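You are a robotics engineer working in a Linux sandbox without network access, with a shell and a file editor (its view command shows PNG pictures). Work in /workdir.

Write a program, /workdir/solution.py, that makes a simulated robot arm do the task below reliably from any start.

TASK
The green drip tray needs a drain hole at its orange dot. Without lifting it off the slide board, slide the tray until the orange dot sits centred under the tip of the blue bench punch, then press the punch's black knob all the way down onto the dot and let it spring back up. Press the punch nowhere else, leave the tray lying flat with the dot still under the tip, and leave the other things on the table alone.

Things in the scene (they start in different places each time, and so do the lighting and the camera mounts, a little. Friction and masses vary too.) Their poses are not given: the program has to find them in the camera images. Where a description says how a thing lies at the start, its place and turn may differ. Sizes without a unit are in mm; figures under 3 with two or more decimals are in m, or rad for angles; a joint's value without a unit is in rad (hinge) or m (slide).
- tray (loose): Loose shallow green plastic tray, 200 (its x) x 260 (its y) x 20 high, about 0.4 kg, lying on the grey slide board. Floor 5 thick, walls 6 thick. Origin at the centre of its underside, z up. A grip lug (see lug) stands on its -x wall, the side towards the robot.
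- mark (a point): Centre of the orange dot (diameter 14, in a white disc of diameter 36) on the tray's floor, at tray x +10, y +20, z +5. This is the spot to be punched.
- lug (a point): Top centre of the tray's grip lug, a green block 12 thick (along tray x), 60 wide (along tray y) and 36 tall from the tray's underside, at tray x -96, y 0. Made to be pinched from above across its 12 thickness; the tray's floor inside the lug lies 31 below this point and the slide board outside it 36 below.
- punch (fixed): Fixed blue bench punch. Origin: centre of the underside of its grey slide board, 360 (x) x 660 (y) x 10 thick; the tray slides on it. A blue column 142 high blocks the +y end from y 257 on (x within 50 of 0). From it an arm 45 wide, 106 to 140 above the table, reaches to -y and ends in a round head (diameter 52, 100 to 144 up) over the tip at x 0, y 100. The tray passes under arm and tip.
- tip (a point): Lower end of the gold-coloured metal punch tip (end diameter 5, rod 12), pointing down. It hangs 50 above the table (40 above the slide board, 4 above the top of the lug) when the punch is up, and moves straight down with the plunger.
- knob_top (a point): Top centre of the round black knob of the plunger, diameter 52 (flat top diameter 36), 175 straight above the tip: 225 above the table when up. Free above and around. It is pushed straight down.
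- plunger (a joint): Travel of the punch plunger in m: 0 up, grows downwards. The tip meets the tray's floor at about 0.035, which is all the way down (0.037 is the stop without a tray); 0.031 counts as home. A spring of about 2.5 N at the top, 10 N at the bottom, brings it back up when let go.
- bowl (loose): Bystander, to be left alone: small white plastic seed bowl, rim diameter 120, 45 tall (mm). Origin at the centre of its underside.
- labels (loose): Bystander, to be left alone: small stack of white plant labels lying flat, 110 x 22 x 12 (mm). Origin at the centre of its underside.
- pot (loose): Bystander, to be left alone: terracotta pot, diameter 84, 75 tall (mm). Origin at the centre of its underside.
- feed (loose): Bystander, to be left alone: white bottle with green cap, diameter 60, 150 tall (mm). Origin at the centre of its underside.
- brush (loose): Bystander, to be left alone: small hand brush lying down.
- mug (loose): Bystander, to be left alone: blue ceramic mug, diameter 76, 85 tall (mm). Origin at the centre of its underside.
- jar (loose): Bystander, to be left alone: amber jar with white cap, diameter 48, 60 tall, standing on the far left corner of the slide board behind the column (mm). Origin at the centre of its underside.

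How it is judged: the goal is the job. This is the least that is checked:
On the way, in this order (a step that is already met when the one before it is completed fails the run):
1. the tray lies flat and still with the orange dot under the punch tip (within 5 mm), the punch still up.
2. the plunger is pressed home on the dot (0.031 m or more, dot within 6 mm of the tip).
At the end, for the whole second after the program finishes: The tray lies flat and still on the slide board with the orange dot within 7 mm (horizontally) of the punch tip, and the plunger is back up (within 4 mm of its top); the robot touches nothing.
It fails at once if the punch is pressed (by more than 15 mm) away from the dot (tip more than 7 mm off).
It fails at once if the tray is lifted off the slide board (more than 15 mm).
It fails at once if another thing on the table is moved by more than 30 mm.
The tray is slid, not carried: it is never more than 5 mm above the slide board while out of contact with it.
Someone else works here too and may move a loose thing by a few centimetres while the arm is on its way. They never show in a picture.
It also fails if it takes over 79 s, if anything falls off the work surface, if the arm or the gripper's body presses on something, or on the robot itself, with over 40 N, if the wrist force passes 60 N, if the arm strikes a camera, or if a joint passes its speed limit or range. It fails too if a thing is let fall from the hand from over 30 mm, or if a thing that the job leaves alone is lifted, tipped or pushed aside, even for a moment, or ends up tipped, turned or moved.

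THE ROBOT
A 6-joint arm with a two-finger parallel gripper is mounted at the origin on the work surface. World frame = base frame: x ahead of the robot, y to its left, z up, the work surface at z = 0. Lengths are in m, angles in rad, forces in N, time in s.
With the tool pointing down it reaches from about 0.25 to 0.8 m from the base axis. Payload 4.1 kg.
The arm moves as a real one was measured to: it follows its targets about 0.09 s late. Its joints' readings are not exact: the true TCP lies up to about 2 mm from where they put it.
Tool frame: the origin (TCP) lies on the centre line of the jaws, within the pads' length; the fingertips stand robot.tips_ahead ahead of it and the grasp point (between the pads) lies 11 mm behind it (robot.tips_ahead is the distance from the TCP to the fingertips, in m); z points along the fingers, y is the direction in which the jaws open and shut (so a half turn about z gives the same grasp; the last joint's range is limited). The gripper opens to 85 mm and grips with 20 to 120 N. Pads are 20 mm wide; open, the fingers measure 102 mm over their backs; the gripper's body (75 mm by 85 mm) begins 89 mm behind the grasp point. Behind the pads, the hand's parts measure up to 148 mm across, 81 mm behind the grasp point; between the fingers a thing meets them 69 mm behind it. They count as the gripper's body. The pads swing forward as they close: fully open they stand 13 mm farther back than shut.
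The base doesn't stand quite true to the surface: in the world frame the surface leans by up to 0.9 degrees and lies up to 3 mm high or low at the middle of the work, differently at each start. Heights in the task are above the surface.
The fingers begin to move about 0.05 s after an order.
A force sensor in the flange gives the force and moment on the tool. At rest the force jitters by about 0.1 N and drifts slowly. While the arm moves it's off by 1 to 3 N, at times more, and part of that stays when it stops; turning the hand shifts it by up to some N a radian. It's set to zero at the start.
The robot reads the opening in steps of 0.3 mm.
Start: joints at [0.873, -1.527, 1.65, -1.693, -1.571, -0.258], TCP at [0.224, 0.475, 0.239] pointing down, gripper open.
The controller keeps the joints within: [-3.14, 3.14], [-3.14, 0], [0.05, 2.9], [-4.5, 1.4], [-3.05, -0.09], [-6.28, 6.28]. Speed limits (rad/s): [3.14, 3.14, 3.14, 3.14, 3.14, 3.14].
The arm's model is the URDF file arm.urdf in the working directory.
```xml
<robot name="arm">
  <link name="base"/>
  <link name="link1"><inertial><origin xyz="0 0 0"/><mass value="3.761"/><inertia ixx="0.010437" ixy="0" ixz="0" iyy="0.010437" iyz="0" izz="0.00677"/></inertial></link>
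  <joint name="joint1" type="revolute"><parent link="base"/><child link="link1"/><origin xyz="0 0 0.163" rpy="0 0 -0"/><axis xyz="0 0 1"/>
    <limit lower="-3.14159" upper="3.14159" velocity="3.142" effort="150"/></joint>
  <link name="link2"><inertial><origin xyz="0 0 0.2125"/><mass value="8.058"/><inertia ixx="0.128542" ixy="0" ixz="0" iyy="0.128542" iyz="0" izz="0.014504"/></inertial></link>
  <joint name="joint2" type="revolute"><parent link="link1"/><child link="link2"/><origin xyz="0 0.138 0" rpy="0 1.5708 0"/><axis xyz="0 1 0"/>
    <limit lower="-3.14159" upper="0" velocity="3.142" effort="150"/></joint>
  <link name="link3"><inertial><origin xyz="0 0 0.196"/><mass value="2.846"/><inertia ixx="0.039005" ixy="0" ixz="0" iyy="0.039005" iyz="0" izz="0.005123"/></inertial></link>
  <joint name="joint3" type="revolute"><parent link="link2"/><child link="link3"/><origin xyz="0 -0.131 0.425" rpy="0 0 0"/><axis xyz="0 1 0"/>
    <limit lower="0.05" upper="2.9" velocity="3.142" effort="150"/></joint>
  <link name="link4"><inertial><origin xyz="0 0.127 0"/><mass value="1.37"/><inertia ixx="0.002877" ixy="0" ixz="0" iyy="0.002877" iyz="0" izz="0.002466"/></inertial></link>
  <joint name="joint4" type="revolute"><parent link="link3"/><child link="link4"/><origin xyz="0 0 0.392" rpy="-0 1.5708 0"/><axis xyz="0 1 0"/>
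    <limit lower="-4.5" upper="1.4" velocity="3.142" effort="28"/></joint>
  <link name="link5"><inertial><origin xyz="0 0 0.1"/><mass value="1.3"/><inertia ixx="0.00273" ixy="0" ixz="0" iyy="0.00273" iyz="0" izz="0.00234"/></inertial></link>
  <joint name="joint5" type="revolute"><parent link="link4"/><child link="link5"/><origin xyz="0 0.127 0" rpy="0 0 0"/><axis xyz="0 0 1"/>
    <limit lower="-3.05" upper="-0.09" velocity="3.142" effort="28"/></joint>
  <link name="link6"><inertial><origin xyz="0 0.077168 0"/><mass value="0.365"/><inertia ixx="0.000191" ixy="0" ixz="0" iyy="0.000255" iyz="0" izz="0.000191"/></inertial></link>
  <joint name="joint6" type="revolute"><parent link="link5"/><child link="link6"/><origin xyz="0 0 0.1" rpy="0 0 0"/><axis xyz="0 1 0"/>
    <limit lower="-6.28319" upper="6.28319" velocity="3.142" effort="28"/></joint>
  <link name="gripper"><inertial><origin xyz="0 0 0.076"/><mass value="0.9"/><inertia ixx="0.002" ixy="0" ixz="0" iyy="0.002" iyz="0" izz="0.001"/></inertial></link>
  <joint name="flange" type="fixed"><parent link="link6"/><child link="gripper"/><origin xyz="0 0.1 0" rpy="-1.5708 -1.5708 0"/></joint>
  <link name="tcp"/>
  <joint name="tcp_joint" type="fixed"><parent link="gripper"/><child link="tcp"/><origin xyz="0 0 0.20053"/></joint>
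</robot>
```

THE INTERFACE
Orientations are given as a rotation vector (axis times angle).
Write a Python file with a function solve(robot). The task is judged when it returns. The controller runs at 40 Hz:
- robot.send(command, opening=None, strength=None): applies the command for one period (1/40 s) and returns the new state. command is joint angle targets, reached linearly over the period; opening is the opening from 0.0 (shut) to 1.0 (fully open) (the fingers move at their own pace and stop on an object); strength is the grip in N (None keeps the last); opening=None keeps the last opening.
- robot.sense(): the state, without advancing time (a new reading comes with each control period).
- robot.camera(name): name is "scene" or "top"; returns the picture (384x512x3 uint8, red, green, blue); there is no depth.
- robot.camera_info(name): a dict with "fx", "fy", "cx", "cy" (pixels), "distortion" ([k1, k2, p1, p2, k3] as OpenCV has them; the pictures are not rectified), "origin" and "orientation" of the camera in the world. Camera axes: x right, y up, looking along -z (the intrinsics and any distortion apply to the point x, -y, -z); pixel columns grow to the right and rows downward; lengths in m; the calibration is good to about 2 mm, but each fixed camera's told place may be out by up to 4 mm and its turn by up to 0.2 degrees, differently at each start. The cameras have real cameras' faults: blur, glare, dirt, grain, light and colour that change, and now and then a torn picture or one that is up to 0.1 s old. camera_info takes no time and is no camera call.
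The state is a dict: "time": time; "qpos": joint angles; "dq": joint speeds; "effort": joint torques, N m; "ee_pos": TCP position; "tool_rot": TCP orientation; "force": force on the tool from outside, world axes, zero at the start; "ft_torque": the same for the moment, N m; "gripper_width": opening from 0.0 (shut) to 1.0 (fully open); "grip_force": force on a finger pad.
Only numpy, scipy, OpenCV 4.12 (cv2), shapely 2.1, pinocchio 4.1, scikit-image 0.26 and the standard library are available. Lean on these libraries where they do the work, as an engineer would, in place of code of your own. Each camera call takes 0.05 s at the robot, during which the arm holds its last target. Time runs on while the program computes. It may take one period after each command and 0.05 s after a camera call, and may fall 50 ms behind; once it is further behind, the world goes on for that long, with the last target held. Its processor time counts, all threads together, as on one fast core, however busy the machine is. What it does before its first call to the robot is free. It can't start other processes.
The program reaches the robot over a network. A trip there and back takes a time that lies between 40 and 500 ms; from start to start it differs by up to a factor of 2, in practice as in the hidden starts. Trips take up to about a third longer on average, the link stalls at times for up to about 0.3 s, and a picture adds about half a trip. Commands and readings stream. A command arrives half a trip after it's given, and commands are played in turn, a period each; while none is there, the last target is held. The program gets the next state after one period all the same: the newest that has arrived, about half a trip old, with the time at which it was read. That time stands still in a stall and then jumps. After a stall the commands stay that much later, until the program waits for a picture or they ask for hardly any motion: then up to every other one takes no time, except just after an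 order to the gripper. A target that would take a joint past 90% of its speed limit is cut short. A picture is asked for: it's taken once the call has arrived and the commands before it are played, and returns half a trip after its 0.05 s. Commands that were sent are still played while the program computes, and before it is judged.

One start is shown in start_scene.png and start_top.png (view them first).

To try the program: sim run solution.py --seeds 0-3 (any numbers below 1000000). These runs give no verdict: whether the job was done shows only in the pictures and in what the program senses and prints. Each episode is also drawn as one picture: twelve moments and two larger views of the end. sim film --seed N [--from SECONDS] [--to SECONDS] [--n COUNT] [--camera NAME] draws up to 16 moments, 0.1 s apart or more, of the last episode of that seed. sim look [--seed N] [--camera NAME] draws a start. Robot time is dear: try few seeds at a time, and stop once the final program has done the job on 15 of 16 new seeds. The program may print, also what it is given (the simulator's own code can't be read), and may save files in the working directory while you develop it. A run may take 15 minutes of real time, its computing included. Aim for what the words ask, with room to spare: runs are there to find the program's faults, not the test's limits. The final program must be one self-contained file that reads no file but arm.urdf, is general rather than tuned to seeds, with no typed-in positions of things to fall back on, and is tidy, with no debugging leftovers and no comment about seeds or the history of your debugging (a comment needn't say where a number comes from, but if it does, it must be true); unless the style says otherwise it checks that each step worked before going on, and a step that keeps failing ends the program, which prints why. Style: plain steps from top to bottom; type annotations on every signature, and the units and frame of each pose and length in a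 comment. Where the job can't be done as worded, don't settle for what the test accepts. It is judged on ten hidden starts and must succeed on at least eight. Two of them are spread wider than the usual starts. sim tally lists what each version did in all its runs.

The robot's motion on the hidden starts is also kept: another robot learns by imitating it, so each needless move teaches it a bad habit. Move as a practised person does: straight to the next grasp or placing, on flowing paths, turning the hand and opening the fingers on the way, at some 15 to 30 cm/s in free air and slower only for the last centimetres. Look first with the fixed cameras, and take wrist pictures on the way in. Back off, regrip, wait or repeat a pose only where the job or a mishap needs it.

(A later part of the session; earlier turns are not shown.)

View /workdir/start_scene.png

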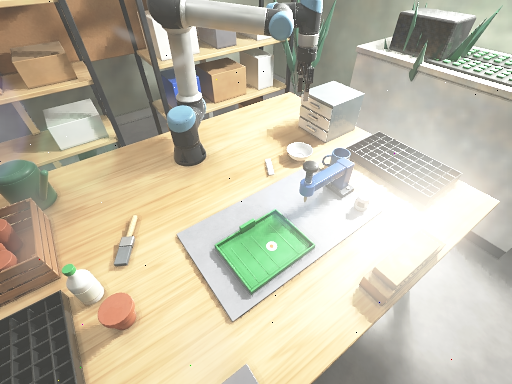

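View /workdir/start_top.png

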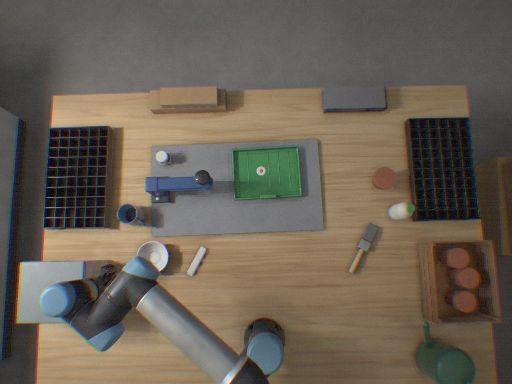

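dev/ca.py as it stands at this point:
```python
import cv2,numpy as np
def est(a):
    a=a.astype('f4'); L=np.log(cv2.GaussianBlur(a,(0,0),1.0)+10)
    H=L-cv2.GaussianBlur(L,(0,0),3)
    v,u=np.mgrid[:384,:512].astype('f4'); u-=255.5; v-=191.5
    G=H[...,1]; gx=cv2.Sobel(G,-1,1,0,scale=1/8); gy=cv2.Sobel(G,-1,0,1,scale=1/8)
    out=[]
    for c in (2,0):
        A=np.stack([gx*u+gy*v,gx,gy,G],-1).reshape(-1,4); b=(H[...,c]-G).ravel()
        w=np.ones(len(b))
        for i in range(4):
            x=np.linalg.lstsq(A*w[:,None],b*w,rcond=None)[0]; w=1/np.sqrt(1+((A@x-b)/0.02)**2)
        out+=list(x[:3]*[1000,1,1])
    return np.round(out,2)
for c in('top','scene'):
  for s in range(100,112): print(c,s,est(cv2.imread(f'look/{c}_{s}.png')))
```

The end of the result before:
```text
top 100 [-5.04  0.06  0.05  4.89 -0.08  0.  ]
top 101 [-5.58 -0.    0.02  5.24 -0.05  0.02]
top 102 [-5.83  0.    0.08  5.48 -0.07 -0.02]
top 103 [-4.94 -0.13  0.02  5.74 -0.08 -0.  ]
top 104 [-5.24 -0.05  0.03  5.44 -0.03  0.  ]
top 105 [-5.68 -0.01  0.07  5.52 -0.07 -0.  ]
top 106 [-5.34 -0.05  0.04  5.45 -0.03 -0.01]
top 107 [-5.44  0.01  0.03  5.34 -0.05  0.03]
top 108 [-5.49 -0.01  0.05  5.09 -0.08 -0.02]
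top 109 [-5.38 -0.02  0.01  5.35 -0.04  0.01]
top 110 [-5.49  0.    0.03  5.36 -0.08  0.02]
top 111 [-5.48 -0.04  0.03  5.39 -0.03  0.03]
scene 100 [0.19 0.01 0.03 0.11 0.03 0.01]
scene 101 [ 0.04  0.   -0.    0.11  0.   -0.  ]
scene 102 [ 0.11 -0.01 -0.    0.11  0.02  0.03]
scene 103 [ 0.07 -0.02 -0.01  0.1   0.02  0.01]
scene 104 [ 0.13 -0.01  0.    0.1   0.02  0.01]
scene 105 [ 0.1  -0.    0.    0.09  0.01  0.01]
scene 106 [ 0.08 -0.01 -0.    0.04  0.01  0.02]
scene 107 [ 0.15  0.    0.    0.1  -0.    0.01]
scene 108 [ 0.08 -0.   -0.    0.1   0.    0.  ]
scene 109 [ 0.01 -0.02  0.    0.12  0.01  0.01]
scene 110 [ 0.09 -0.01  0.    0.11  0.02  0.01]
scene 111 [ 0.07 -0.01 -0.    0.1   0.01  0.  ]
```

```bash
cd /workdir; cat > dev/vis.py <<'E'
"""Slide the drip tray until its dot is under the bench punch, then press the punch.

Lengths are in m, angles in rad, forces in N, times in s. A pose is a 4x4 matrix. Frames:
  world  the robot's base
  board  centre of the slide board's underside, +y towards the punch's column, z up
  tray   centre of the tray's underside, lug on the -x wall, z up
  tool   the TCP, z along the fingers, y the way the jaws open
"""
from dataclasses import dataclass, replace
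from itertools import product
from typing import Any, Callable

import cv2
import numpy as np
import pinocchio as pin
import shapely
from scipy.ndimage import gaussian_filter1d, map_coordinates
from scipy.optimize import least_squares
from scipy.spatial.transform import Rotation, Slerp

Array = np.ndarray
cv2.setNumThreads(1)


class StepFailed(Exception):
    """A step of the job did not work; the message says why."""


# ---------------------------------------------------------------- geometry

def pose(position: Any = (0, 0, 0), rotvec: Any = (0, 0, 0)) -> Array:
    """Pose from a position (m) and a rotation vector (rad), both in the parent frame."""
    matrix = np.eye(4)
    matrix[:3, :3] = pin.exp3(np.array(rotvec, float))
    matrix[:3, 3] = position
    return matrix


def apply(frame: Array, points: Array) -> Array:
    """Points (m) given in `frame`, expressed in that frame's parent."""
    return points @ frame[:3, :3].T + frame[:3, 3]


def box(xs: tuple[float, float], ys: tuple[float, float], zs: tuple[float, float]) -> Array:
    """Corners of a box from its extents (m, in the owner's frame)."""
    return np.array(list(product(xs, ys, zs)))


def lathe(centre: Array, profile: list[tuple[float, float]]) -> Array:
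    """Points on rings of (radius, z) about the vertical through `centre` (m, owner's frame)."""
    turn = np.linspace(0, 2 * np.pi, 32, endpoint=False)
    return np.array([(centre[0] + r * np.cos(a), centre[1] + r * np.sin(a), z)
                     for r, z in profile for a in turn])


# The punch: m, board frame. Solids are the convex hulls of their points.
BOARD_TOP = 0.010
TIP = np.array([0.0, 0.100, 0.050])
KNOB_TOP = np.array([0.0, 0.100, 0.225])
STROKE = 0.035  # plunger travel from up to the tray's floor
BOARD = box((-0.180, 0.180), (-0.330, 0.330), (0.0, BOARD_TOP))
KNOB = lathe(TIP, [(0.018, 0.225), (0.024, 0.222), (0.026, 0.217), (0.026, 0.212), (0.022, 0.206)])
PUNCH = [
    lathe(TIP, [(0.006, 0.050), (0.006, 0.100)]),             # tip
    lathe(TIP, [(0.026, 0.100), (0.026, 0.144)]),             # head
    lathe(TIP, [(0.014, 0.144), (0.014, 0.210)]),             # spring
    box((-0.0225, 0.0225), (0.100, 0.257), (0.106, 0.140)),   # arm
    box((-0.050, 0.050), (0.257, 0.330), (BOARD_TOP, 0.142)),  # column
]

# The tray: m, tray frame.
MARK = np.array([0.010, 0.020, 0.005])
LUG_TOP = np.array([-0.096, 0.0, 0.036])
LUG_THICKNESS = 0.012
TRAY = box((-0.100, 0.100), (-0.130, 0.130), (0.0, 0.020))
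LUG = box((-0.102, -0.090), (-0.030, 0.030), (0.0, LUG_TOP[2]))
DISC = lathe(MARK, [(0.018, MARK[2])])


def tray_pose(place: Array) -> Array:
    """Tray pose in the board frame from its place there: x, y (m) and turn (rad)."""
    return pose((place[0], place[1], BOARD_TOP), (0, 0, place[2]))


def dot_error(place: Array) -> float:
    """Distance (m) along the board from the dot to the tip, for a tray place (board frame)."""
    return float(np.linalg.norm((apply(tray_pose(place), MARK) - TIP)[:2]))


# ---------------------------------------------------------------- seeing

FRINGE = {"scene": 0.0, "top": 0.0054}  # red is magnified and blue shrunk by this share
CAMERA_SIGMA = np.repeat([0.0025, 0.002], 3)  # doubt in a told camera pose: m, rad
SURFACE_SIGMA = np.array([0.003, 0.009, 0.009])  # doubt in the surface's height (m) and lean (rad)
EDGE_SIGMA = 0.6  # px, doubt in one edge point
SWELL_SIGMA = 0.4  # px, how much larger or smaller blur may make a whole outline look


@dataclass(frozen=True)
class Camera:
    name: str
    lens: dict[str, Any]
    frame: Array  # pose in the world: x right, y up, looking along -z

    def project(self, points: Array) -> Array:
        """Pixels (column, row) of world points (m)."""
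        local = (points - self.frame[:3, 3]) @ self.frame[:3, :3]
        x, y = local[:, 0] / -local[:, 2], local[:, 1] / local[:, 2]
        k1, k2, p1, p2, k3 = self.lens["distortion"]
        r2 = x * x + y * y
        radial = 1 + r2 * (k1 + r2 * (k2 + r2 * k3))
        u = x * radial + 2 * p1 * x * y + p2 * (r2 + 2 * x * x)
        v = y * radial + 2 * p2 * x * y + p1 * (r2 + 2 * y * y)
        return np.column_stack([self.lens["fx"] * u + self.lens["cx"],
                                self.lens["fy"] * v + self.lens["cy"]])


@dataclass(frozen=True)
class Edges:
    """Points of a solid's outline, and where a picture shows them."""
    points: Array  # m, in the solid's own frame
    normals: Array  # outward unit vectors in the picture
    pixels: Array
    sought: int  # how many points were looked for

    def misfit(self, camera: Camera, frame: Array) -> Array:
        """How far (px) outside the solid at `frame` (world) the edges were seen."""
        offsets = self.pixels - camera.project(apply(frame, self.points))
        return np.sum(offsets * self.normals, axis=1)

    def support(self, camera: Camera, frame: Array) -> float:
        """Share of the outline that the picture confirms, for the solid at `frame` (world)."""
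        return np.sum(np.abs(self.misfit(camera, frame)) < 1.0) / max(self.sought, 8)


def take_picture(robot: Any, camera: Camera) -> dict[str, Array]:
    """One picture, as a map for each thing in which that thing stands out from its ground."""
    planes = []
    for plane, sign in zip(cv2.split(robot.camera(camera.name).astype(np.float32)), (1, 0, -1)):
        zoom = cv2.getRotationMatrix2D((255.5, 191.5), 0, 1 - sign * FRINGE[camera.name])
        plane = cv2.warpAffine(plane, zoom, plane.shape[::-1], borderMode=cv2.BORDER_REPLICATE)
        planes.append(cv2.GaussianBlur(plane, (0, 0), 0.5) + 10)
    red, green, blue = planes
    return {"board": np.log(blue / red),
            "tray": (2 * green - red - blue) / np.sqrt(255 * (red + green + blue)),
            "knob": -np.maximum(np.maximum(red, green), blue) / 255,
            "disc": (red + blue) / 255}


def find_rectangle(image: Array, camera: Camera, plane: Array, span: tuple[float, float],
                   solid: Array, turns: Array) -> Array:
    """Rough place (x, y in m, turn in rad; `plane` frame) of a box that is bright in `image`.

    `plane` is a world pose; the search covers `span` (m) to either side of its origin.
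    """
    cell, band = 0.006, 3  # m per cell of the plan view; cells compared across an edge
    half = int(np.hypot(*span) / cell)
    size = 2 * half + 1
    rows, cols = np.mgrid[-half:half + 1, -half:half + 1] * cell
    grid = np.column_stack([cols.ravel(), rows.ravel(), np.full(cols.size, solid[:, 2].mean())])
    pixels = camera.project(apply(plane, grid)).reshape(size, size, 2).astype(np.float32)
    plan = cv2.remap(image, pixels, None, cv2.INTER_LINEAR, borderMode=cv2.BORDER_REPLICATE)
    plan[(np.abs(cols) > span[0]) | (np.abs(rows) > span[1])] = np.median(plan)
    nx, ny = np.round(solid[:, :2].max(axis=0) / cell).astype(int)
    best, place = -1.0, np.zeros(3)
    for turn in turns:
        view = cv2.warpAffine(plan, cv2.getRotationMatrix2D((half, half), np.degrees(turn), 1),
                              (size, size), borderMode=cv2.BORDER_REPLICATE)
        score = np.zeros_like(view)
        for axis, reach, kernel in ((1, nx, (band, 2 * ny + 1)), (0, ny, (2 * nx + 1, band))):
            strips = cv2.blur(view, kernel)
            for side in (1, -1):
                step = (np.roll(strips, side * (reach - 2), axis)
                        - np.roll(strips, side * (reach + 2), axis))
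                score += np.sqrt(np.maximum(step, 0))
        _, peak, _, (col, row) = cv2.minMaxLoc(score[ny:-ny, nx:-nx])
        if peak > best:
            centre = np.array([col + nx - half, row + ny - half, 0]) * cell
            best, place = peak, np.append(apply(pose(rotvec=(0, 0, turn)), centre)[:2], turn)
    return place


def find_edges(image: Array, camera: Camera, solid: Array, frame: Array, covers: list[Array],
               reach: float) -> Edges:
    """Look within `reach` px of the outline of `solid` at `frame` (world) for a fall in `image`.

    `covers` are solids (m, world) that may hide parts of the outline.
    """
    corners = camera.project(apply(frame, solid))
    ring = cv2.convexHull(corners.astype(np.float32), returnPoints=False).ravel()
    ring = np.append(ring, ring[0])
    sides = np.diff(corners[ring], axis=0)
    along = np.append(0, np.cumsum(np.linalg.norm(sides, axis=1)))
    count = int(np.clip(along[-1] / 4, 20, 110))
    stations = (np.arange(count) + 0.5) * along[-1] / count
    points = np.column_stack([np.interp(stations, along, axis) for axis in solid[ring].T])
    tangents = sides[np.searchsorted(along, stations) - 1]
    tangents /= np.linalg.norm(tangents, axis=1, keepdims=True)
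    pixels = camera.project(apply(frame, points))
    shown = np.ones(count, bool)
    for cover in covers:
        shadow = shapely.multipoints(camera.project(cover)).convex_hull.buffer(2.5)
        shown &= ~shapely.contains_xy(shadow, *pixels.T)
    points, pixels, tangents = points[shown], pixels[shown], tangents[shown]
    normals = tangents[:, ::-1] * (1, -1)

    step = 0.25  # px
    across = np.arange(-reach - 2, reach + 2 + step / 2, step)
    beside = np.linspace(-0.5, 0.5, 5) * along[-1] / count
    probes = (pixels[:, None, None] + across[:, None, None] * normals[:, None, None]
              + beside[:, None] * tangents[:, None, None])
    profiles = map_coordinates(image, [probes[..., 1], probes[..., 0]], order=1, mode="nearest")
    fall = -gaussian_filter1d(profiles.mean(axis=2), 0.7 / step, order=1, mode="nearest")
    index = np.argmax(np.where(np.abs(across) <= reach, fall, -np.inf), axis=1)
    before, peak, after = (fall[np.arange(len(fall)), index + k] for k in (-1, 0, 1))
    typical = np.median(peak) if len(peak) else 0.0
    found = (peak > before) & (peak > after) & (peak > max(0.3 * typical, 0))
    shift = 0.5 * (before - after)[found] / (before - 2 * peak + after)[found]
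    offsets = across[index[found]] + step * shift
    return Edges(points[found], normals[found],
                 pixels[found] + offsets[:, None] * normals[found], len(points))


SOLIDS = {"board": BOARD, "knob": KNOB, "tray": TRAY, "disc": DISC}


def outline(thing: str, picture: dict[str, Array], camera: Camera, board: Array, place: Array,
            reach: float, hand: tuple[Array, ...] = ()) -> Edges:
    """Edges of one thing, given the board's world pose and the tray's place on it.

    `hand` holds the solids (m, world) of the robot's hand when it is in view.
    """
    tray = board @ tray_pose(place)
    punch = [apply(board, part) for part in PUNCH]
    overhead = [*punch, apply(board, KNOB), *hand]
    covers = {"board": [*overhead, apply(tray, TRAY)], "tray": [*overhead, apply(tray, LUG)],
              "disc": overhead, "knob": punch[1:]}[thing]
    return find_edges(picture[thing], camera, SOLIDS[thing], frame_of(thing, board, place), covers,
                      min(reach, 3.0) if thing == "disc" else reach)


def frame_of(thing: str, board: Array, place: Array) -> Array:
    """World pose of the frame in which a thing's solid is given."""
    return board if thing in ("board", "knob") else board @ tray_pose(place)


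def robust(misfit: Array) -> Array:
    """Edge misfits (px) as least-squares residuals in which strays count for little."""
    scale = 0.5  # px
    return np.sign(misfit) * scale * np.sqrt(np.log1p((misfit / scale) ** 2)) / EDGE_SIGMA


def survey(robot: Any) -> tuple[Array, Array, list[Camera]]:
    """Fit punch, tray and both cameras to a picture from each camera.

    Returns the board's world pose, the tray's place (board frame) and the corrected cameras.
    """
    lenses = {name: robot.camera_info(name) for name in ("scene", "top")}
    told = [Camera(name, lens, pose(lens["origin"], lens["orientation"]))
            for name, lens in lenses.items()]
    pictures = [take_picture(robot, camera) for camera in told]

    # Rough places from the top camera, searched over all the table that the arm can reach.
    flat = pose((0.55, 0, 0))
    x, y, turn = find_rectangle(pictures[1]["board"], told[1], flat, (0.50, 0.62), BOARD,
                                np.radians(np.arange(-80, 81, 2)))
    board = flat @ pose((x, y, 0), (0, 0, turn))
    place = find_tray(pictures[1], told[1], board)

    def unpack(v: Array) -> tuple[Array, Array, list[Camera]]:
        """The unknowns: board x, y, z, two leans, turn; tray place; camera errors; swells."""
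        cameras = [replace(camera, frame=camera.frame @ pose(error[:3], error[3:]))
                   for camera, error in zip(told, v[9:21].reshape(2, 6))]
        return pose(v[:3], (v[3], v[4], 0)) @ pose(rotvec=(0, 0, v[5])), v[6:9], cameras

    def residuals(v: Array) -> Array:
        board, place, cameras = unpack(v)
        frames = {thing: frame_of(thing, board, place) for thing in SOLIDS}
        misfits = [edges.misfit(cameras[i], frames[thing]) - swell
                   for ((i, thing), edges), swell in zip(seen.items(), v[21:])]
        return np.concatenate([robust(np.concatenate(misfits)), v[2:5] / SURFACE_SIGMA,
                               v[9:21] / np.tile(CAMERA_SIGMA, 2), v[21:] / SWELL_SIGMA])

    unknowns = np.concatenate([board[:3, 3], (0, 0, turn), place, np.zeros(12 + 2 * len(SOLIDS))])
    for reach in REACHES:
        board, place, cameras = unpack(unknowns)
        seen = {(i, thing): outline(thing, pictures[i], cameras[i], board, place, reach)
                for i in range(2) for thing in SOLIDS}
        unknowns = least_squares(residuals, unknowns, method="lm", x_scale="jac", ftol=1e-3).x
    board, place, cameras = unpack(unknowns)
    global DBG; DBG=(unknowns,seen,pictures)
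    return board, place, cameras
REACHES=(5.0,2.5,1.5)

def find_tray(picture: dict[str, Array], camera: Camera, board: Array) -> Array:
    """Rough place of the tray (board frame), searched over the whole board."""
    return find_rectangle(picture["tray"], camera, board @ pose((0, 0, BOARD_TOP)), (0.27, 0.42),
                          TRAY, np.radians(np.arange(-60, 61, 3)))
E
cat > dev/tv.py <<'E'
import sys,pickle,time,glob,numpy as np,cv2
sys.path.insert(0,'/workdir/dev'); import vis as S
class R:
    def __init__(s,d,k=0): s.d=d; s.k=k
    def camera_info(s,n): return s.d['info'][n]
    def camera(s,n): return s.d[n][s.k]
np.set_printoptions(precision=2,suppress=True,linewidth=200)
def draw(d,board,place,cams,seen,Z=4):
    out=[]
    for i,c in enumerate(cams):
        im=cv2.resize(d[c.name][0][...,::-1],None,fx=Z,fy=Z,interpolation=cv2.INTER_CUBIC)
        P=lambda p:tuple(int(v) for v in np.round((p+.5)*Z-.5))
        for (j,t),e in seen.items():
            if j!=i: continue
            for p in c.project(S.apply(S.frame_of(t,board,place),e.points)): cv2.circle(im,P(p),1,(0,255,255),-1)
            for p in e.pixels: cv2.circle(im,P(p),1,(0,0,255),-1)
        cv2.circle(im,P(c.project(S.apply(board,S.TIP[None]))[0]),2,(255,0,255),-1)
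        u,v=P(c.project(S.apply(board,np.array([[0,0,.04]])))[0])
        out.append(im[v-350:v+350,u-450:u+450])
    return np.hstack(out)
if __name__=='__main__':
  ims=[]
  for s in range(1,7):
    d=pickle.load(open(f'/workdir/dev/c{s}.pkl','rb'))
    for k in (1,0):
        t=time.process_time(); b,p,c=S.survey(R(d,k)); t=time.process_time()-t
        u,seen,_=S.DBG
        print(s,'t%.2f'%t,u[:3]*1e3,np.degrees(u[3:6]),p[:2]*1e3,np.degrees(p[2]).round(1),'sw',u[21:])
    print('    cam',u[9:21]/np.tile(S.CAMERA_SIGMA,2),'sup',np.array([e.support(c[i],S.frame_of(t,b,p)) for (i,t),e in seen.items()]))
    ims.append(draw(d,b,p,c,seen))
  cv2.imwrite('/workdir/dev/m.png',np.vstack([ims[0],ims[1],ims[5]]))
E
OMP_NUM_THREADS=1 python3 dev/tv.py
```

View /workdir/dev/m.png

```text
1 t0.28 [610.99  61.76  -3.55] [ 0.01  0.48 19.53] [ 46.63 -71.97] -2.4 sw [ 0.07 -0.24 -0.48 -0.01 -0.24  0.15 -0.07 -0.04]
1 t0.27 [610.97  61.73  -3.49] [ 0.01  0.49 19.53] [ 46.68 -71.92] -2.4 sw [ 0.07 -0.24 -0.5  -0.01 -0.25  0.14 -0.07 -0.02]
    cam [ 0.2   0.78  0.56  0.85 -0.35  0.2   0.25  0.01  0.02  0.41 -0.64  0.07] sup [0.98 0.5  0.81 1.   1.   1.   1.   1.  ]
2 t0.23 [ 530.82 -117.57   -1.6 ] [  0.63  -0.11 -38.57] [  35.5  -101.28] -17.9 sw [-0.59 -0.34 -0.57 -0.01 -0.14  0.04 -0.09  0.01]
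2 t0.24 [ 530.79 -117.57   -1.63] [  0.62  -0.11 -38.56] [  35.52 -101.28] -17.9 sw [-0.58 -0.35 -0.57 -0.01 -0.14  0.02 -0.07 -0.  ]
    cam [ 0.12 -0.27  1.01 -0.34 -0.05 -0.25 -0.38 -0.81  0.02 -0.93  0.37  0.17] sup [1.   0.64 1.   1.   1.   0.75 1.   1.  ]
3 t0.23 [564.42  -6.08   0.  ] [ 0.21 -0.78 -9.81] [  18.9  -110.66] -8.0 sw [-0.73 -0.56 -0.38 -0.07 -0.2  -0.07 -0.12 -0.02]
3 t0.22 [564.4   -6.1   -0.02] [ 0.21 -0.77 -9.81] [  18.89 -110.66] -8.0 sw [-0.73 -0.55 -0.38 -0.07 -0.2  -0.08 -0.12 -0.02]
    cam [-0.09  0.01  0.34  0.13 -0.   -0.52 -0.2  -0.16 -0.23 -0.24  0.37  0.41] sup [0.94 0.57 0.98 1.   1.   0.62 1.   1.  ]
4 t0.21 [561.4  114.41   0.86] [-0.06  0.48 21.5 ] [ 52.72 -14.8 ] 0.8 sw [ 0.06 -0.27 -0.35 -0.03 -0.13 -0.03 -0.07 -0.06]
4 t0.21 [561.43 114.38   0.89] [-0.06  0.48 21.5 ] [ 52.73 -14.77] 0.8 sw [ 0.05 -0.27 -0.36 -0.03 -0.13 -0.02 -0.07 -0.06]
    cam [-0.4  -0.26  0.43 -0.22 -0.41 -0.65 -0.6  -0.24 -0.34 -0.12  0.77  0.93] sup [0.98 0.5  0.83 1.   1.   0.88 0.96 1.  ]
5 t0.20 [560.76  -6.73  -1.96] [0.78 0.07 6.01] [-24.29  16.75] -9.9 sw [-0.21 -0.39 -0.49 -0.   -0.09 -0.09 -0.04  0.01]
5 t0.20 [560.84  -6.59  -1.91] [0.76 0.05 6.02] [-24.32  16.71] -9.8 sw [-0.19 -0.38 -0.46 -0.   -0.08 -0.07 -0.04 -0.02]
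    cam [ 0.03  0.09  0.13 -0.05 -0.41 -0.55  0.01  0.02  0.38  0.05 -0.11  0.69] sup [0.98 1.   1.   1.   1.   0.5  1.   1.  ]
6 t0.23 [505.95 -82.51   1.44] [0.02 0.42 3.27] [  3.45 -98.85] -28.0 sw [-0.29 -0.39 -0.21 -0.02 -0.05  0.08  0.01 -0.03]
6 t0.21 [506.01 -82.4    1.46] [0.02 0.39 3.26] [  3.56 -98.88] -27.9 sw [-0.29 -0.4  -0.22 -0.01 -0.06  0.11 -0.03 -0.02]
    cam [-0.37 -0.24 -0.06 -0.08 -0.05 -0.12 -0.38  0.08 -0.21  0.25  0.28  0.31] sup [0.97 0.77 0.92 1.   1.   0.5  1.   1.  ]
```

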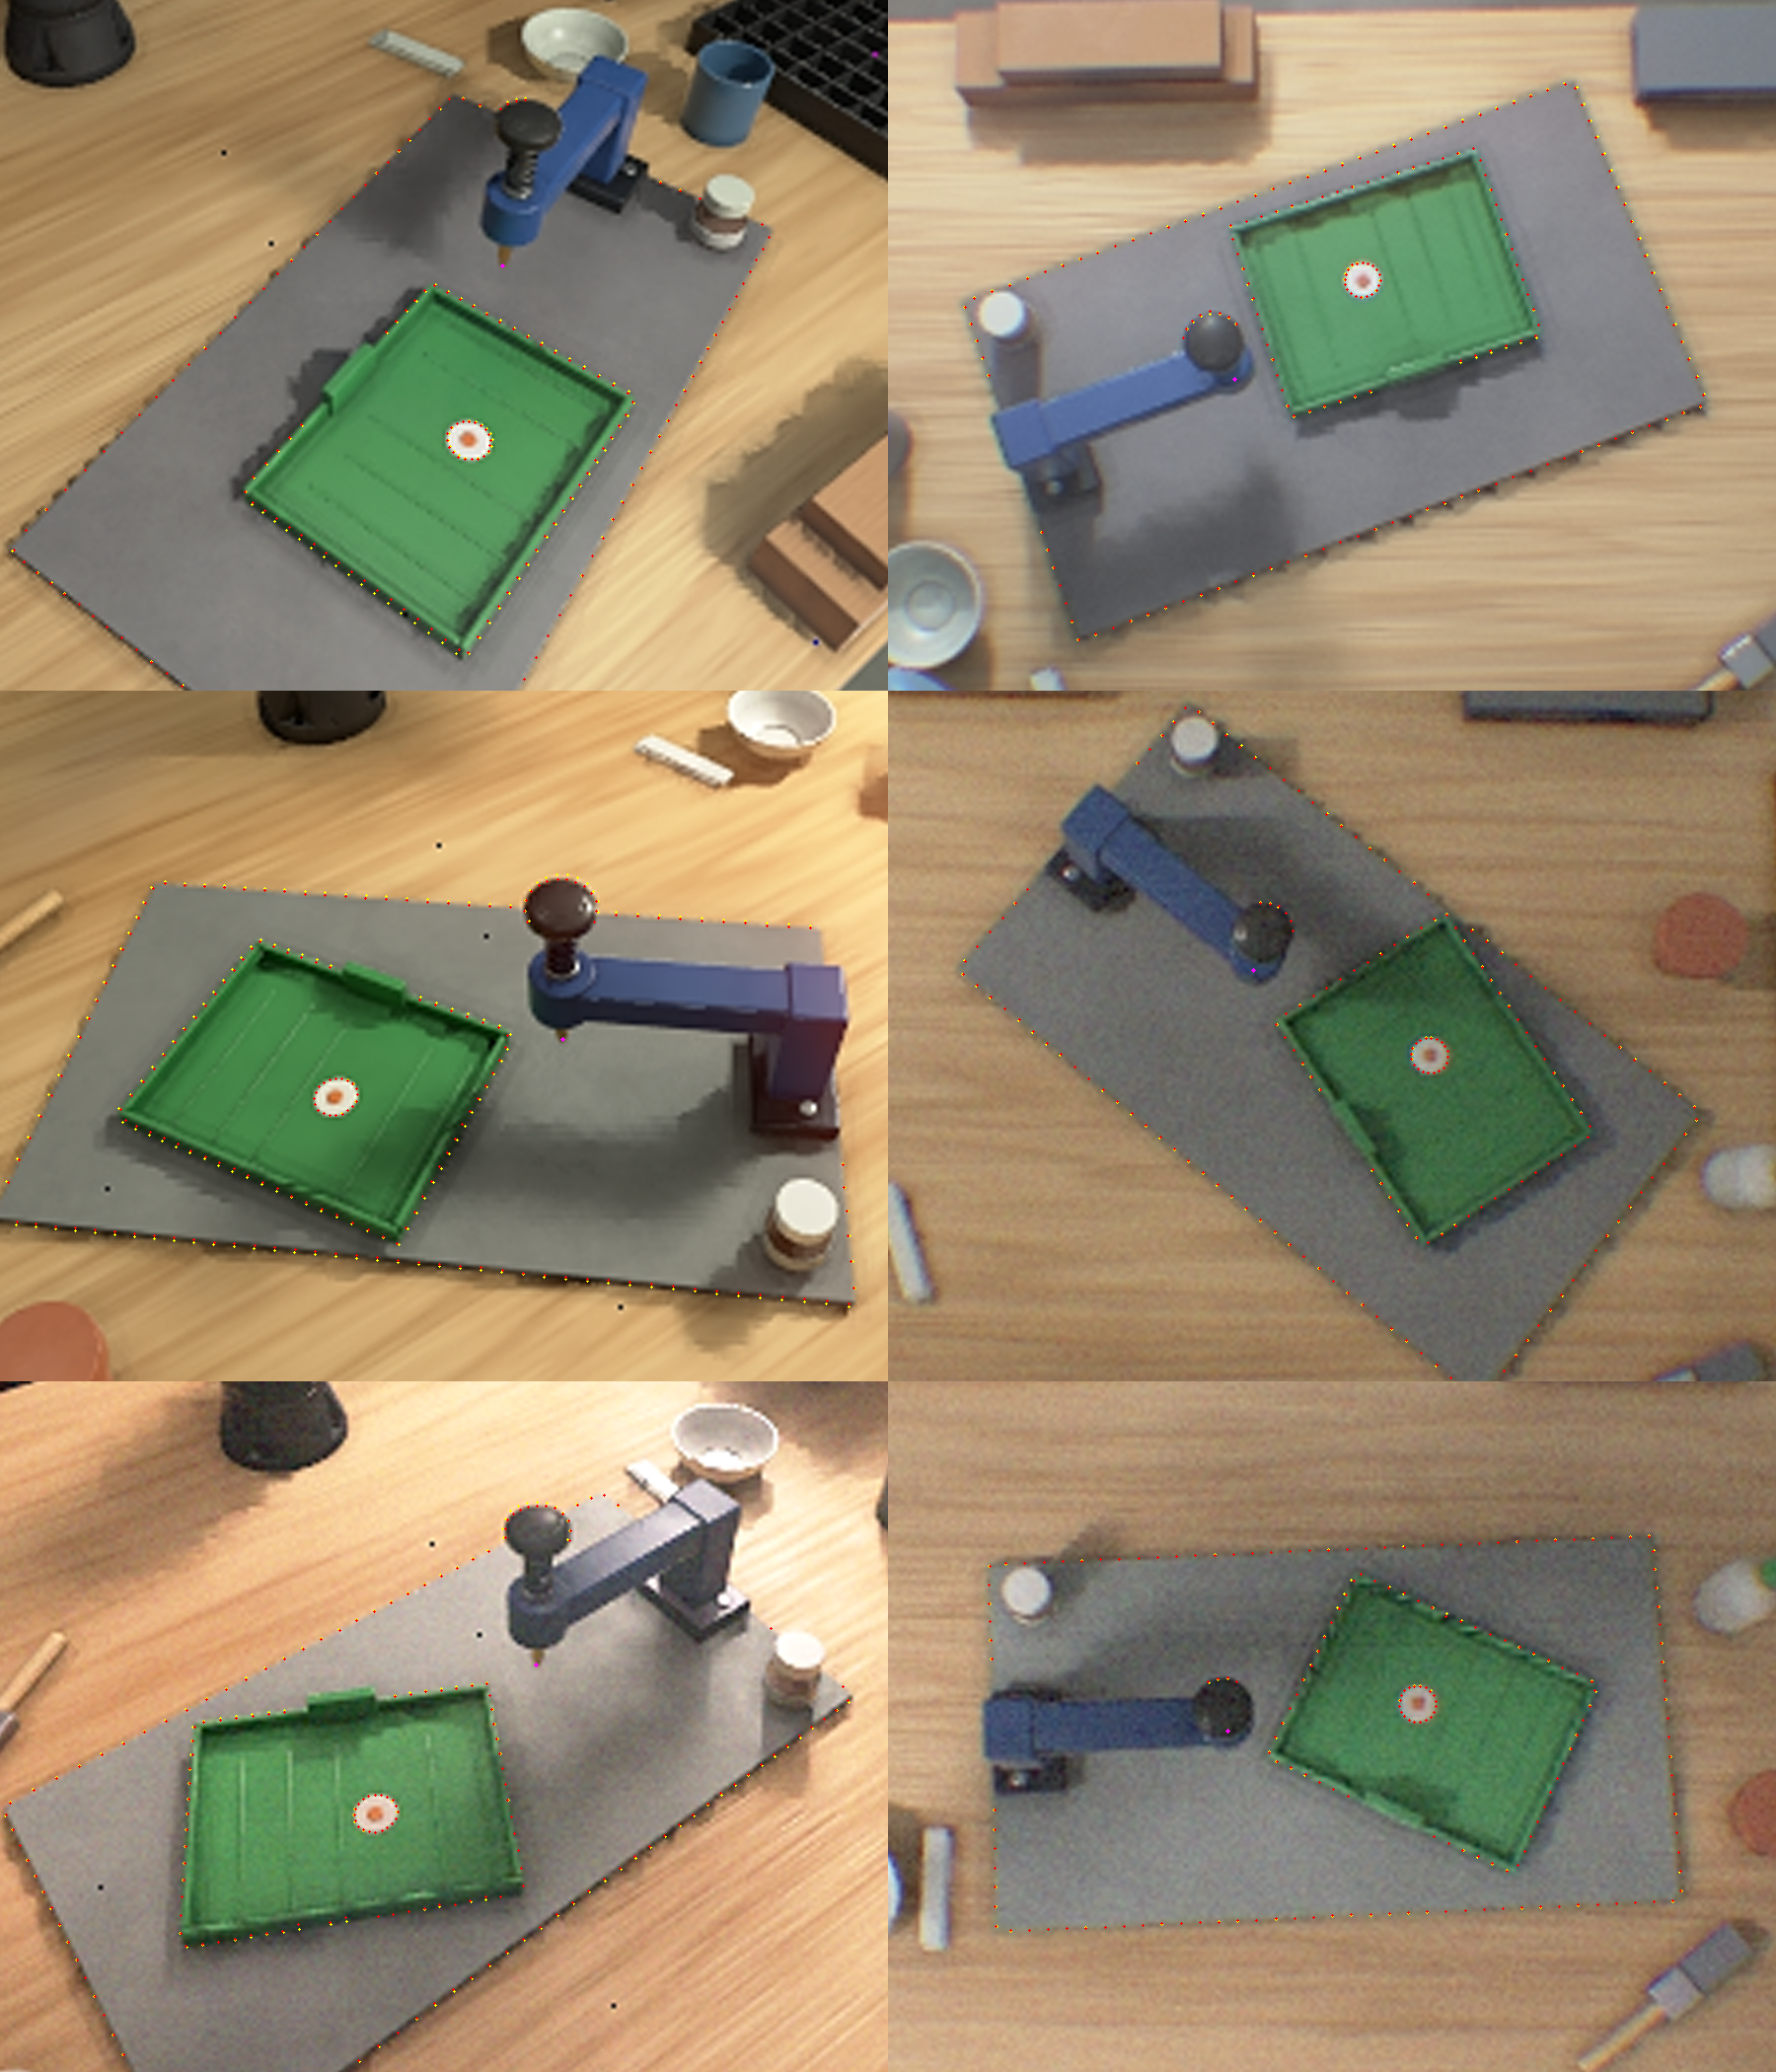

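```bash
cd /workdir; python3 - <<'E'
s=open('dev/vis.py').read()
s=s.replace('''PUNCH = [
    lathe(TIP, [(0.006, 0.050), (0.006, 0.100)]),             # tip
    lathe(TIP, [(0.026, 0.100), (0.026, 0.144)]),             # head
    lathe(TIP, [(0.014, 0.144), (0.014, 0.210)]),             # spring
    box((-0.0225, 0.0225), (0.100, 0.257), (0.106, 0.140)),   # arm
    box((-0.050, 0.050), (0.257, 0.330), (BOARD_TOP, 0.142)),  # column
]
''','''SPRING = lathe(TIP, [(0.012, 0.144), (0.012, 0.206)])
HEAD = lathe(TIP, [(0.026, 0.100), (0.026, 0.144)])
ROD = lathe(TIP, [(0.0025, TIP[2]), (0.006, 0.062), (0.006, 0.100)])
BEAM = box((-0.0225, 0.0225), (0.100, 0.257), (0.106, 0.140))
COLUMN = box((-0.050, 0.050), (0.257, 0.330), (BOARD_TOP, 0.142))
PUNCH = [KNOB, SPRING, HEAD, ROD, BEAM, COLUMN]
''')
s=s.replace('''    punch = [apply(board, part) for part in PUNCH]
    overhead = [*punch, apply(board, KNOB), *hand]
''','''    overhead = [*(apply(board, part) for part in PUNCH), *hand]
''').replace('"knob": punch[1:]}','"knob": [apply(board, SPRING)],\n              "head": [apply(board, part) for part in (KNOB, SPRING, ROD, BEAM)]}')
s=s.replace('"knob": KNOB, "tray"','"knob": KNOB, "head": HEAD, "tray"').replace('("board", "knob")','("board", "knob", "head")')
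s=s.replace('''            "disc": (red''','''            "head": (2 * blue - red - green) / np.sqrt(255 * (red + green + blue)),
            "disc": (red''').replace('buffer(2.5)','buffer(1.5)')
open('dev/vis.py','w').write(s)
E
cat > dev/tz.py <<'E'
from tv import *
def zoom(img,c,b,p,seen,Z=10):
    im=cv2.resize(img[...,::-1],None,fx=Z,fy=Z,interpolation=cv2.INTER_CUBIC)
    P=lambda p:np.round((p+.5)*Z-.5).astype(np.int32)
    for s in (S.KNOB,S.HEAD,S.ROD): cv2.polylines(im,[cv2.convexHull(P(c.project(S.apply(b,s))))],True,(0,255,255),1)
    for (j,t),e in seen.items():
        if j==0:
            for q in e.pixels: cv2.circle(im,tuple(P(q).tolist()),2,(0,0,255),-1)
    u,v=P(c.project(S.apply(b,np.array([[0,.1,.14]])))[0]); return im[v-300:v+300,u-200:u+200]
if __name__=='__main__':
  o=[]
  for s in range(1,7):
    d=pickle.load(open(f'/workdir/dev/c{s}.pkl','rb')); b,p,c=S.survey(R(d)); u,seen,_=S.DBG
    print(s,u[:3]*1e3,np.degrees(u[3:6]),p[:2]*1e3,np.degrees(p[2]).round(1),'sw',u[21:],'sup',np.array([e.support(c[i],S.frame_of(t,b,p)) for (i,t),e in seen.items()]))
    o.append(zoom(d['scene'][0],c[0],b,p,seen))
  cv2.imwrite('/workdir/dev/m.png',np.vstack([np.hstack(o[:3]),np.hstack(o[3:])]))
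E
cd dev; OMP_NUM_THREADS=1 python3 tz.py
```

View /workdir/dev/m.png

```text
1 [610.88  61.93  -3.82] [ 0.03  0.63 19.53] [ 46.48 -71.86] -2.4 sw [ 0.1  -0.23 -0.55 -0.41 -0.01 -0.23 -0.09 -0.16 -0.05 -0.02] sup [0.98 1.   0.62 0.8  1.   1.   1.   0.25 1.   1.  ]
2 [ 530.93 -117.36   -1.63] [  0.58  -0.09 -38.55] [  35.54 -101.44] -17.9 sw [-0.58 -0.26 -0.42 -0.58 -0.01 -0.15  0.05 -0.33 -0.07 -0.  ] sup [1.   0.69 0.75 1.   1.   1.   0.94 0.25 1.   1.  ]
3 [564.92  -6.01   0.43] [ 0.13 -0.69 -9.8 ] [  18.86 -110.87] -8.0 sw [-0.81 -0.4  -0.58 -0.43 -0.07 -0.2  -0.13 -0.2  -0.13 -0.02] sup [0.86 0.53 0.38 0.95 1.   1.   0.81 0.12 1.   1.  ]
4 [561.73 114.32   1.12] [-0.11  0.58 21.5 ] [ 52.59 -14.82] 0.8 sw [-0.   -0.03 -0.58 -0.38 -0.03 -0.13 -0.09 -0.18 -0.06 -0.06] sup [0.98 0.6  0.75 0.84 1.   1.   1.   0.25 0.96 1.  ]
5 [560.92  -6.52  -1.84] [0.74 0.12 6.02] [-24.37  16.68] -9.8 sw [-0.22 -0.3  -0.42 -0.47 -0.   -0.08 -0.13 -0.27 -0.03 -0.02] sup [0.98 0.93 0.78 1.   1.   1.   0.82 0.12 1.   1.  ]
6 [506.29 -82.28   1.65] [-0.04  0.55  3.26] [  3.47 -98.93] -27.9 sw [-0.37 -0.28 -0.62 -0.25 -0.02 -0.06 -0.09 -0.31 -0.04 -0.02] sup [0.97 1.   0.67 0.92 1.   1.   0.8  0.38 1.   1.  ]
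```

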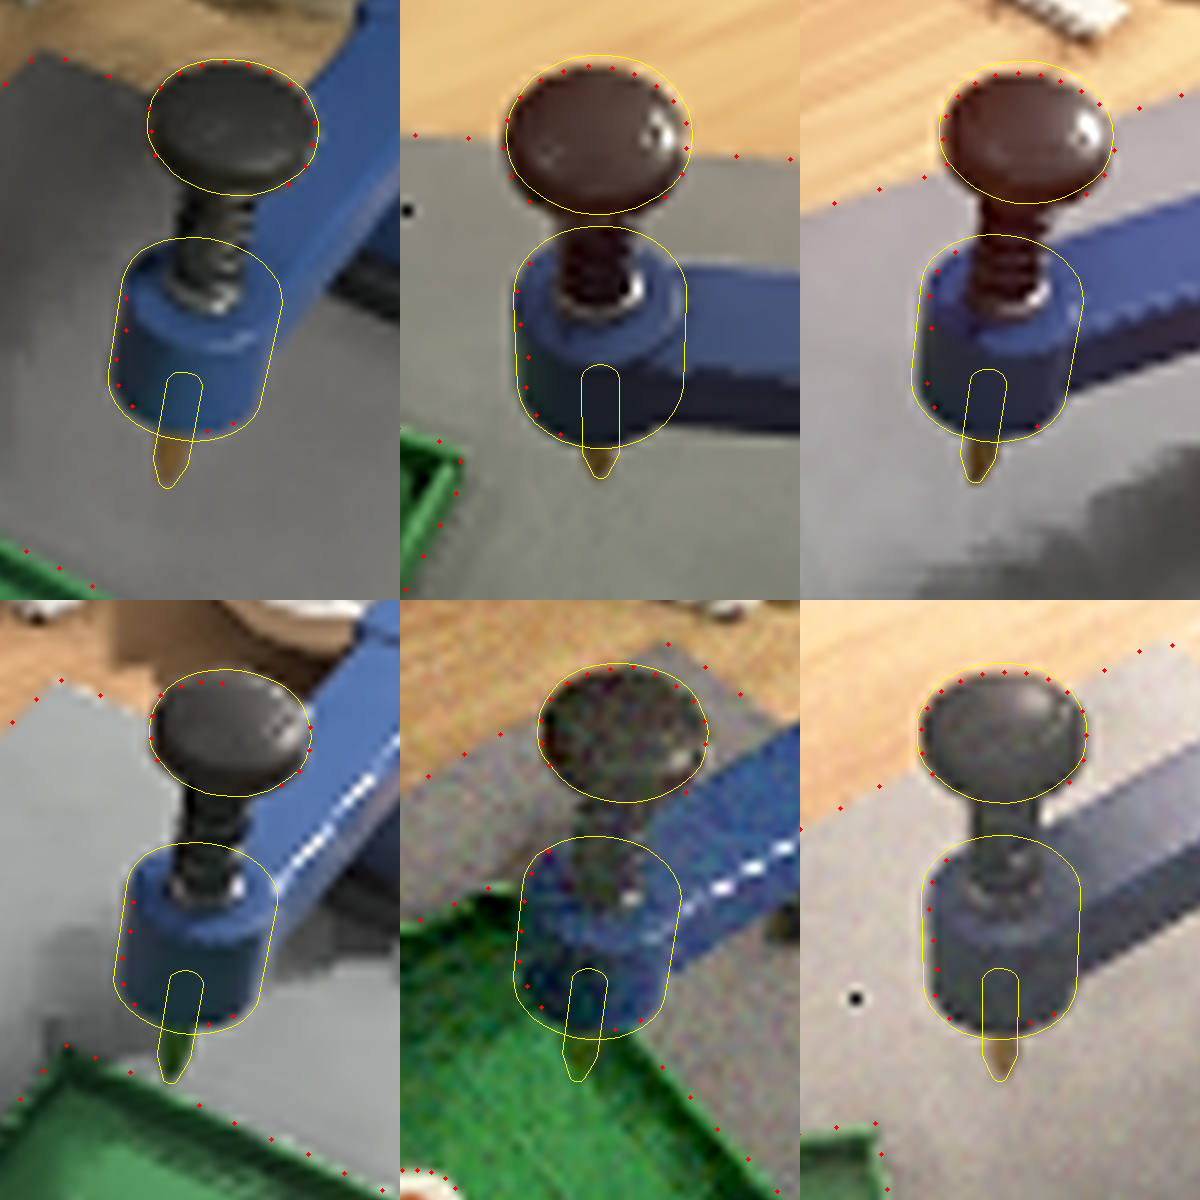

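```bash
cd /workdir; python3 - <<'E'
s=open('dev/vis.py').read()
s=s.replace('"head": HEAD, ','').replace('("board", "knob", "head")','("board", "knob")')
s=s.replace('''            "head": (2 * blue - red - green) / np.sqrt(255 * (red + green + blue)),
''','').replace(',\n              "head": [apply(board, part) for part in (KNOB, SPRING, ROD, BEAM)]}','}')
s=s.replace("(0.024, 0.222), (0.026, 0.217), (0.026, 0.212), (0.022, 0.206)","(0.023, 0.220), (0.026, 0.213), (0.025, 0.208), (0.020, 0.203)")
open('dev/vis.py','w').write(s)
E
cd dev; OMP_NUM_THREADS=1 python3 tz.py
cat > tl.py <<'E'
from tv import *
import copy
D=[pickle.load(open(f'/workdir/dev/c{s}.pkl','rb')) for s in range(1,7)]
info=copy.deepcopy(D[0]['info'])
for c in info:
    for k in('origin','orientation'): info[c][k]=np.mean([d['info'][c][k] for d in D],0)
for s in range(100,140):
    d={'info':info,**{c:[cv2.imread(f'look/{c}_{s}.png')[...,::-1].copy()] for c in info}}
    o=[]
    for n in('top','scene'):
        cam=S.Camera(n,info[n],S.pose(info[n]['origin'],info[n]['orientation'])); pic=S.take_picture(R(d),cam)
        flat=S.pose((.55,0,0)); x,y,t=S.find_rectangle(pic['board'],cam,flat,(.5,.62),S.BOARD,np.radians(np.arange(-80,81,2)))
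        b=flat@S.pose((x,y,0),(0,0,t)); p=S.find_tray(pic,cam,b)
        o.append('board %4.0f %4.0f %3.0f tray %4.0f %4.0f %3.0f'%(x*1e3+550,y*1e3,np.degrees(t),p[0]*1e3,p[1]*1e3,np.degrees(p[2])))
        if n=='top': l=(S.apply(S.tray_pose(p),S.LUG_TOP)-S.TIP)[:2]*1e3
    print(s,' | '.join(o),'lug-tip',l.round())
E
OMP_NUM_THREADS=1 python3 tl.py
```

```text
1 [611.37  61.55  -3.06] [ 0.    0.6  19.53] [ 46.54 -71.94] -2.4 sw [-0.01 -0.05 -0.51 -0.02 -0.25 -0.01 -0.06 -0.02] sup [0.98 1.   0.8  1.   1.   1.   1.   1.  ]
2 [ 530.69 -117.53   -1.47] [  0.62  -0.11 -38.56] [  35.51 -101.24] -17.9 sw [-0.58 -0.04 -0.57 -0.01 -0.16  0.17 -0.08 -0.  ] sup [1.   1.   1.   1.   1.   0.88 1.   1.  ]
3 [564.88  -6.08   0.52] [ 0.16 -0.64 -9.8 ] [  18.83 -110.76] -8.0 sw [-0.83 -0.17 -0.43 -0.07 -0.21 -0.04 -0.13 -0.02] sup [0.86 0.94 0.95 1.   1.   0.81 1.   1.  ]
4 [561.73 114.35   1.15] [-0.11  0.58 21.5 ] [ 52.61 -14.78] 0.8 sw [ 0.   -0.1  -0.37 -0.03 -0.13  0.03 -0.06 -0.06] sup [0.98 0.67 0.84 1.   1.   1.   0.96 1.  ]
5 [561.4   -6.75  -1.29] [0.72 0.13 6.02] [-24.36  16.55] -9.8 sw [-0.3   0.02 -0.5  -0.01 -0.09 -0.06 -0.05 -0.02] sup [0.98 1.   1.   1.   1.   0.81 1.   1.  ]
6 [506.74 -82.42   2.15] [-0.01  0.54  3.26] [  3.5  -98.95] -27.9 sw [-0.43 -0.06 -0.3  -0.02 -0.07 -0.03 -0.04 -0.02] sup [0.97 1.   0.92 1.   1.   0.85 1.   1.  ]
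100 board  630  120   8 tray   29  -32   9 | board  655   89   6 tray   17  -34   9 lug-tip [ -65. -147.]
101 board  557 -102   4 tray  -20   -8 -12 | board  547  -90  -2 tray  -20   -8 -12 lug-tip [-114.  -88.]
102 board  554   46  18 tray  -10    9  24 | board  558   15  18 tray  -13    1  24 lug-tip [ -98. -131.]
103 board  538 -107  20 tray   -0 -175  -6 | board  522 -129  18 tray   -6 -168  -6 lug-tip [ -96. -265.]
104 board  649   99  14 tray   48   59   6 | board  622   95  12 tray   39   61   9 lug-tip [-47. -51.]
105 board  508  119  22 tray  -51 -144   6 | board  515  135  22 tray  -52 -138   6 lug-tip [-147. -254.]
106 board  614  -21  -8 tray    2  -25  -9 | board  603   -9 -10 tray    2  -25  -9 lug-tip [ -93. -110.]
107 board  622    1  -4 tray  -12  -56   6 | board  597   -9  -4 tray  -12  -56   6 lug-tip [-108. -166.]
108 board  589  -95   2 tray   14 -121  15 | board  616  -84   0 tray    6 -116  15 lug-tip [ -79. -245.]
109 board  556   84  -8 tray   17  -65 -12 | board  538   87  -8 tray   19  -67 -15 lug-tip [ -77. -145.]
110 board  627   94  18 tray  -40   38  -3 | board  638  109  20 tray  -37   46  -6 lug-tip [-136.  -57.]
111 board  556   54  -6 tray    8  -56  27 | board  559   53 -10 tray   14  -54  27 lug-tip [ -77. -200.]
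112 board  600   23 -16 tray   24 -112   6 | board  563   40 -18 tray   18 -113   6 lug-tip [ -72. -222.]
113 board  560    8  12 tray   -7 -121 -30 | board  589   28   6 tray  -10 -126 -30 lug-tip [ -90. -173.]
114 board  532  -13   2 tray   34  -70   3 | board  514   -7   2 tray   33  -64   3 lug-tip [ -62. -175.]
115 board  623  -44   8 tray   45  -89  -6 | board  622  -53   6 tray   35  -85  -9 lug-tip [ -51. -179.]
116 board  572  127  18 tray  -21  -28  -6 | board  565  115  14 tray  -20  -22  -6 lug-tip [-117. -118.]
117 board  562  -90   0 tray  -66 -120   0 | board  586  -96   0 tray  -72 -114   0 lug-tip [-162. -220.]
118 board  537  -24  -2 tray   17  -82  12 | board  515    6 -10 tray   22  -81  15 lug-tip [ -76. -202.]
119 board  552    6 -22 tray   42   -4   3 | board  543   43 -24 tray   42   -4   3 lug-tip [ -54. -109.]
120 board  544  -48   0 tray   24 -177 -12 | board  538  -48   0 tray   18 -176 -12 lug-tip [ -70. -257.]
121 board  552   48 -10 tray  -38  -91  15 | board  579   42 -14 tray  -38  -91  15 lug-tip [-130. -216.]
122 board  608 -104 -12 tray   31 -139 -15 | board  594  -87 -16 tray   25 -137 -15 lug-tip [ -62. -214.]
123 board  562   22 -14 tray  -34  -22   6 | board  575    1 -12 tray  -35  -16   6 lug-tip [-129. -132.]
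124 board  560  -60  -2 tray  -32 -102   9 | board  561  -19  -4 tray  -39  -97   9 lug-tip [-127. -217.]
125 board  533  -93   8 tray   17    9   9 | board  528  -75   6 tray   17    8   6 lug-tip [ -78. -106.]
126 board  669   84  16 tray  -45  -29   6 | board  645   92  14 tray  -52  -24   6 lug-tip [-141. -139.]
127 board  610  102   0 tray  -12 -156   0 | board  649   87  -2 tray  -12 -150   0 lug-tip [-108. -256.]
128 board  561   91  16 tray  -27  -38  15 | board  525   99  14 tray  -30  -27  15 lug-tip [-120. -163.]
129 board  544  -32  12 tray    0 -138   0 | board  561  -29  10 tray   -7 -138  -3 lug-tip [ -96. -238.]
130 board  487  -85   6 tray  -52 -132   6 | board  511  -97   2 tray  -59 -129   3 lug-tip [-148. -242.]
131 board  568  -90 -12 tray  -24 -142 -12 | board  568  -70 -10 tray  -24 -142 -12 lug-tip [-118. -222.]
132 board  583  -49  10 tray    6 -156   0 | board  582  -56   8 tray    6 -150   0 lug-tip [ -90. -256.]
133 board  526   18   0 tray    9 -172  -9 | board  570   47  -2 tray    0 -172 -12 lug-tip [ -86. -257.]
134 board  551   61  10 tray  -53 -143  -9 | board  571   32   6 tray  -57 -139  -6 lug-tip [-148. -228.]
135 board  509   31  32 tray   -2  -42   6 | board  521   24  32 tray   -8  -43   6 lug-tip [ -97. -152.]
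136 board  571   56  16 tray  -13   11   6 | board  572   41  12 tray  -21   15   9 lug-tip [-109.  -99.]
137 board  543  -64  16 tray    6  -30   0 | board  524  -39  16 tray    6  -30   0 lug-tip [ -90. -130.]
138 board  610  102   0 tray  -36   -4   6 | board  613   82  -2 tray  -42   -4   6 lug-tip [-131. -114.]
139 board  555  -49  -8 tray  -18  -96   0 | board  530  -45 -10 tray  -12  -96   0 lug-tip [-114. -196.]
```

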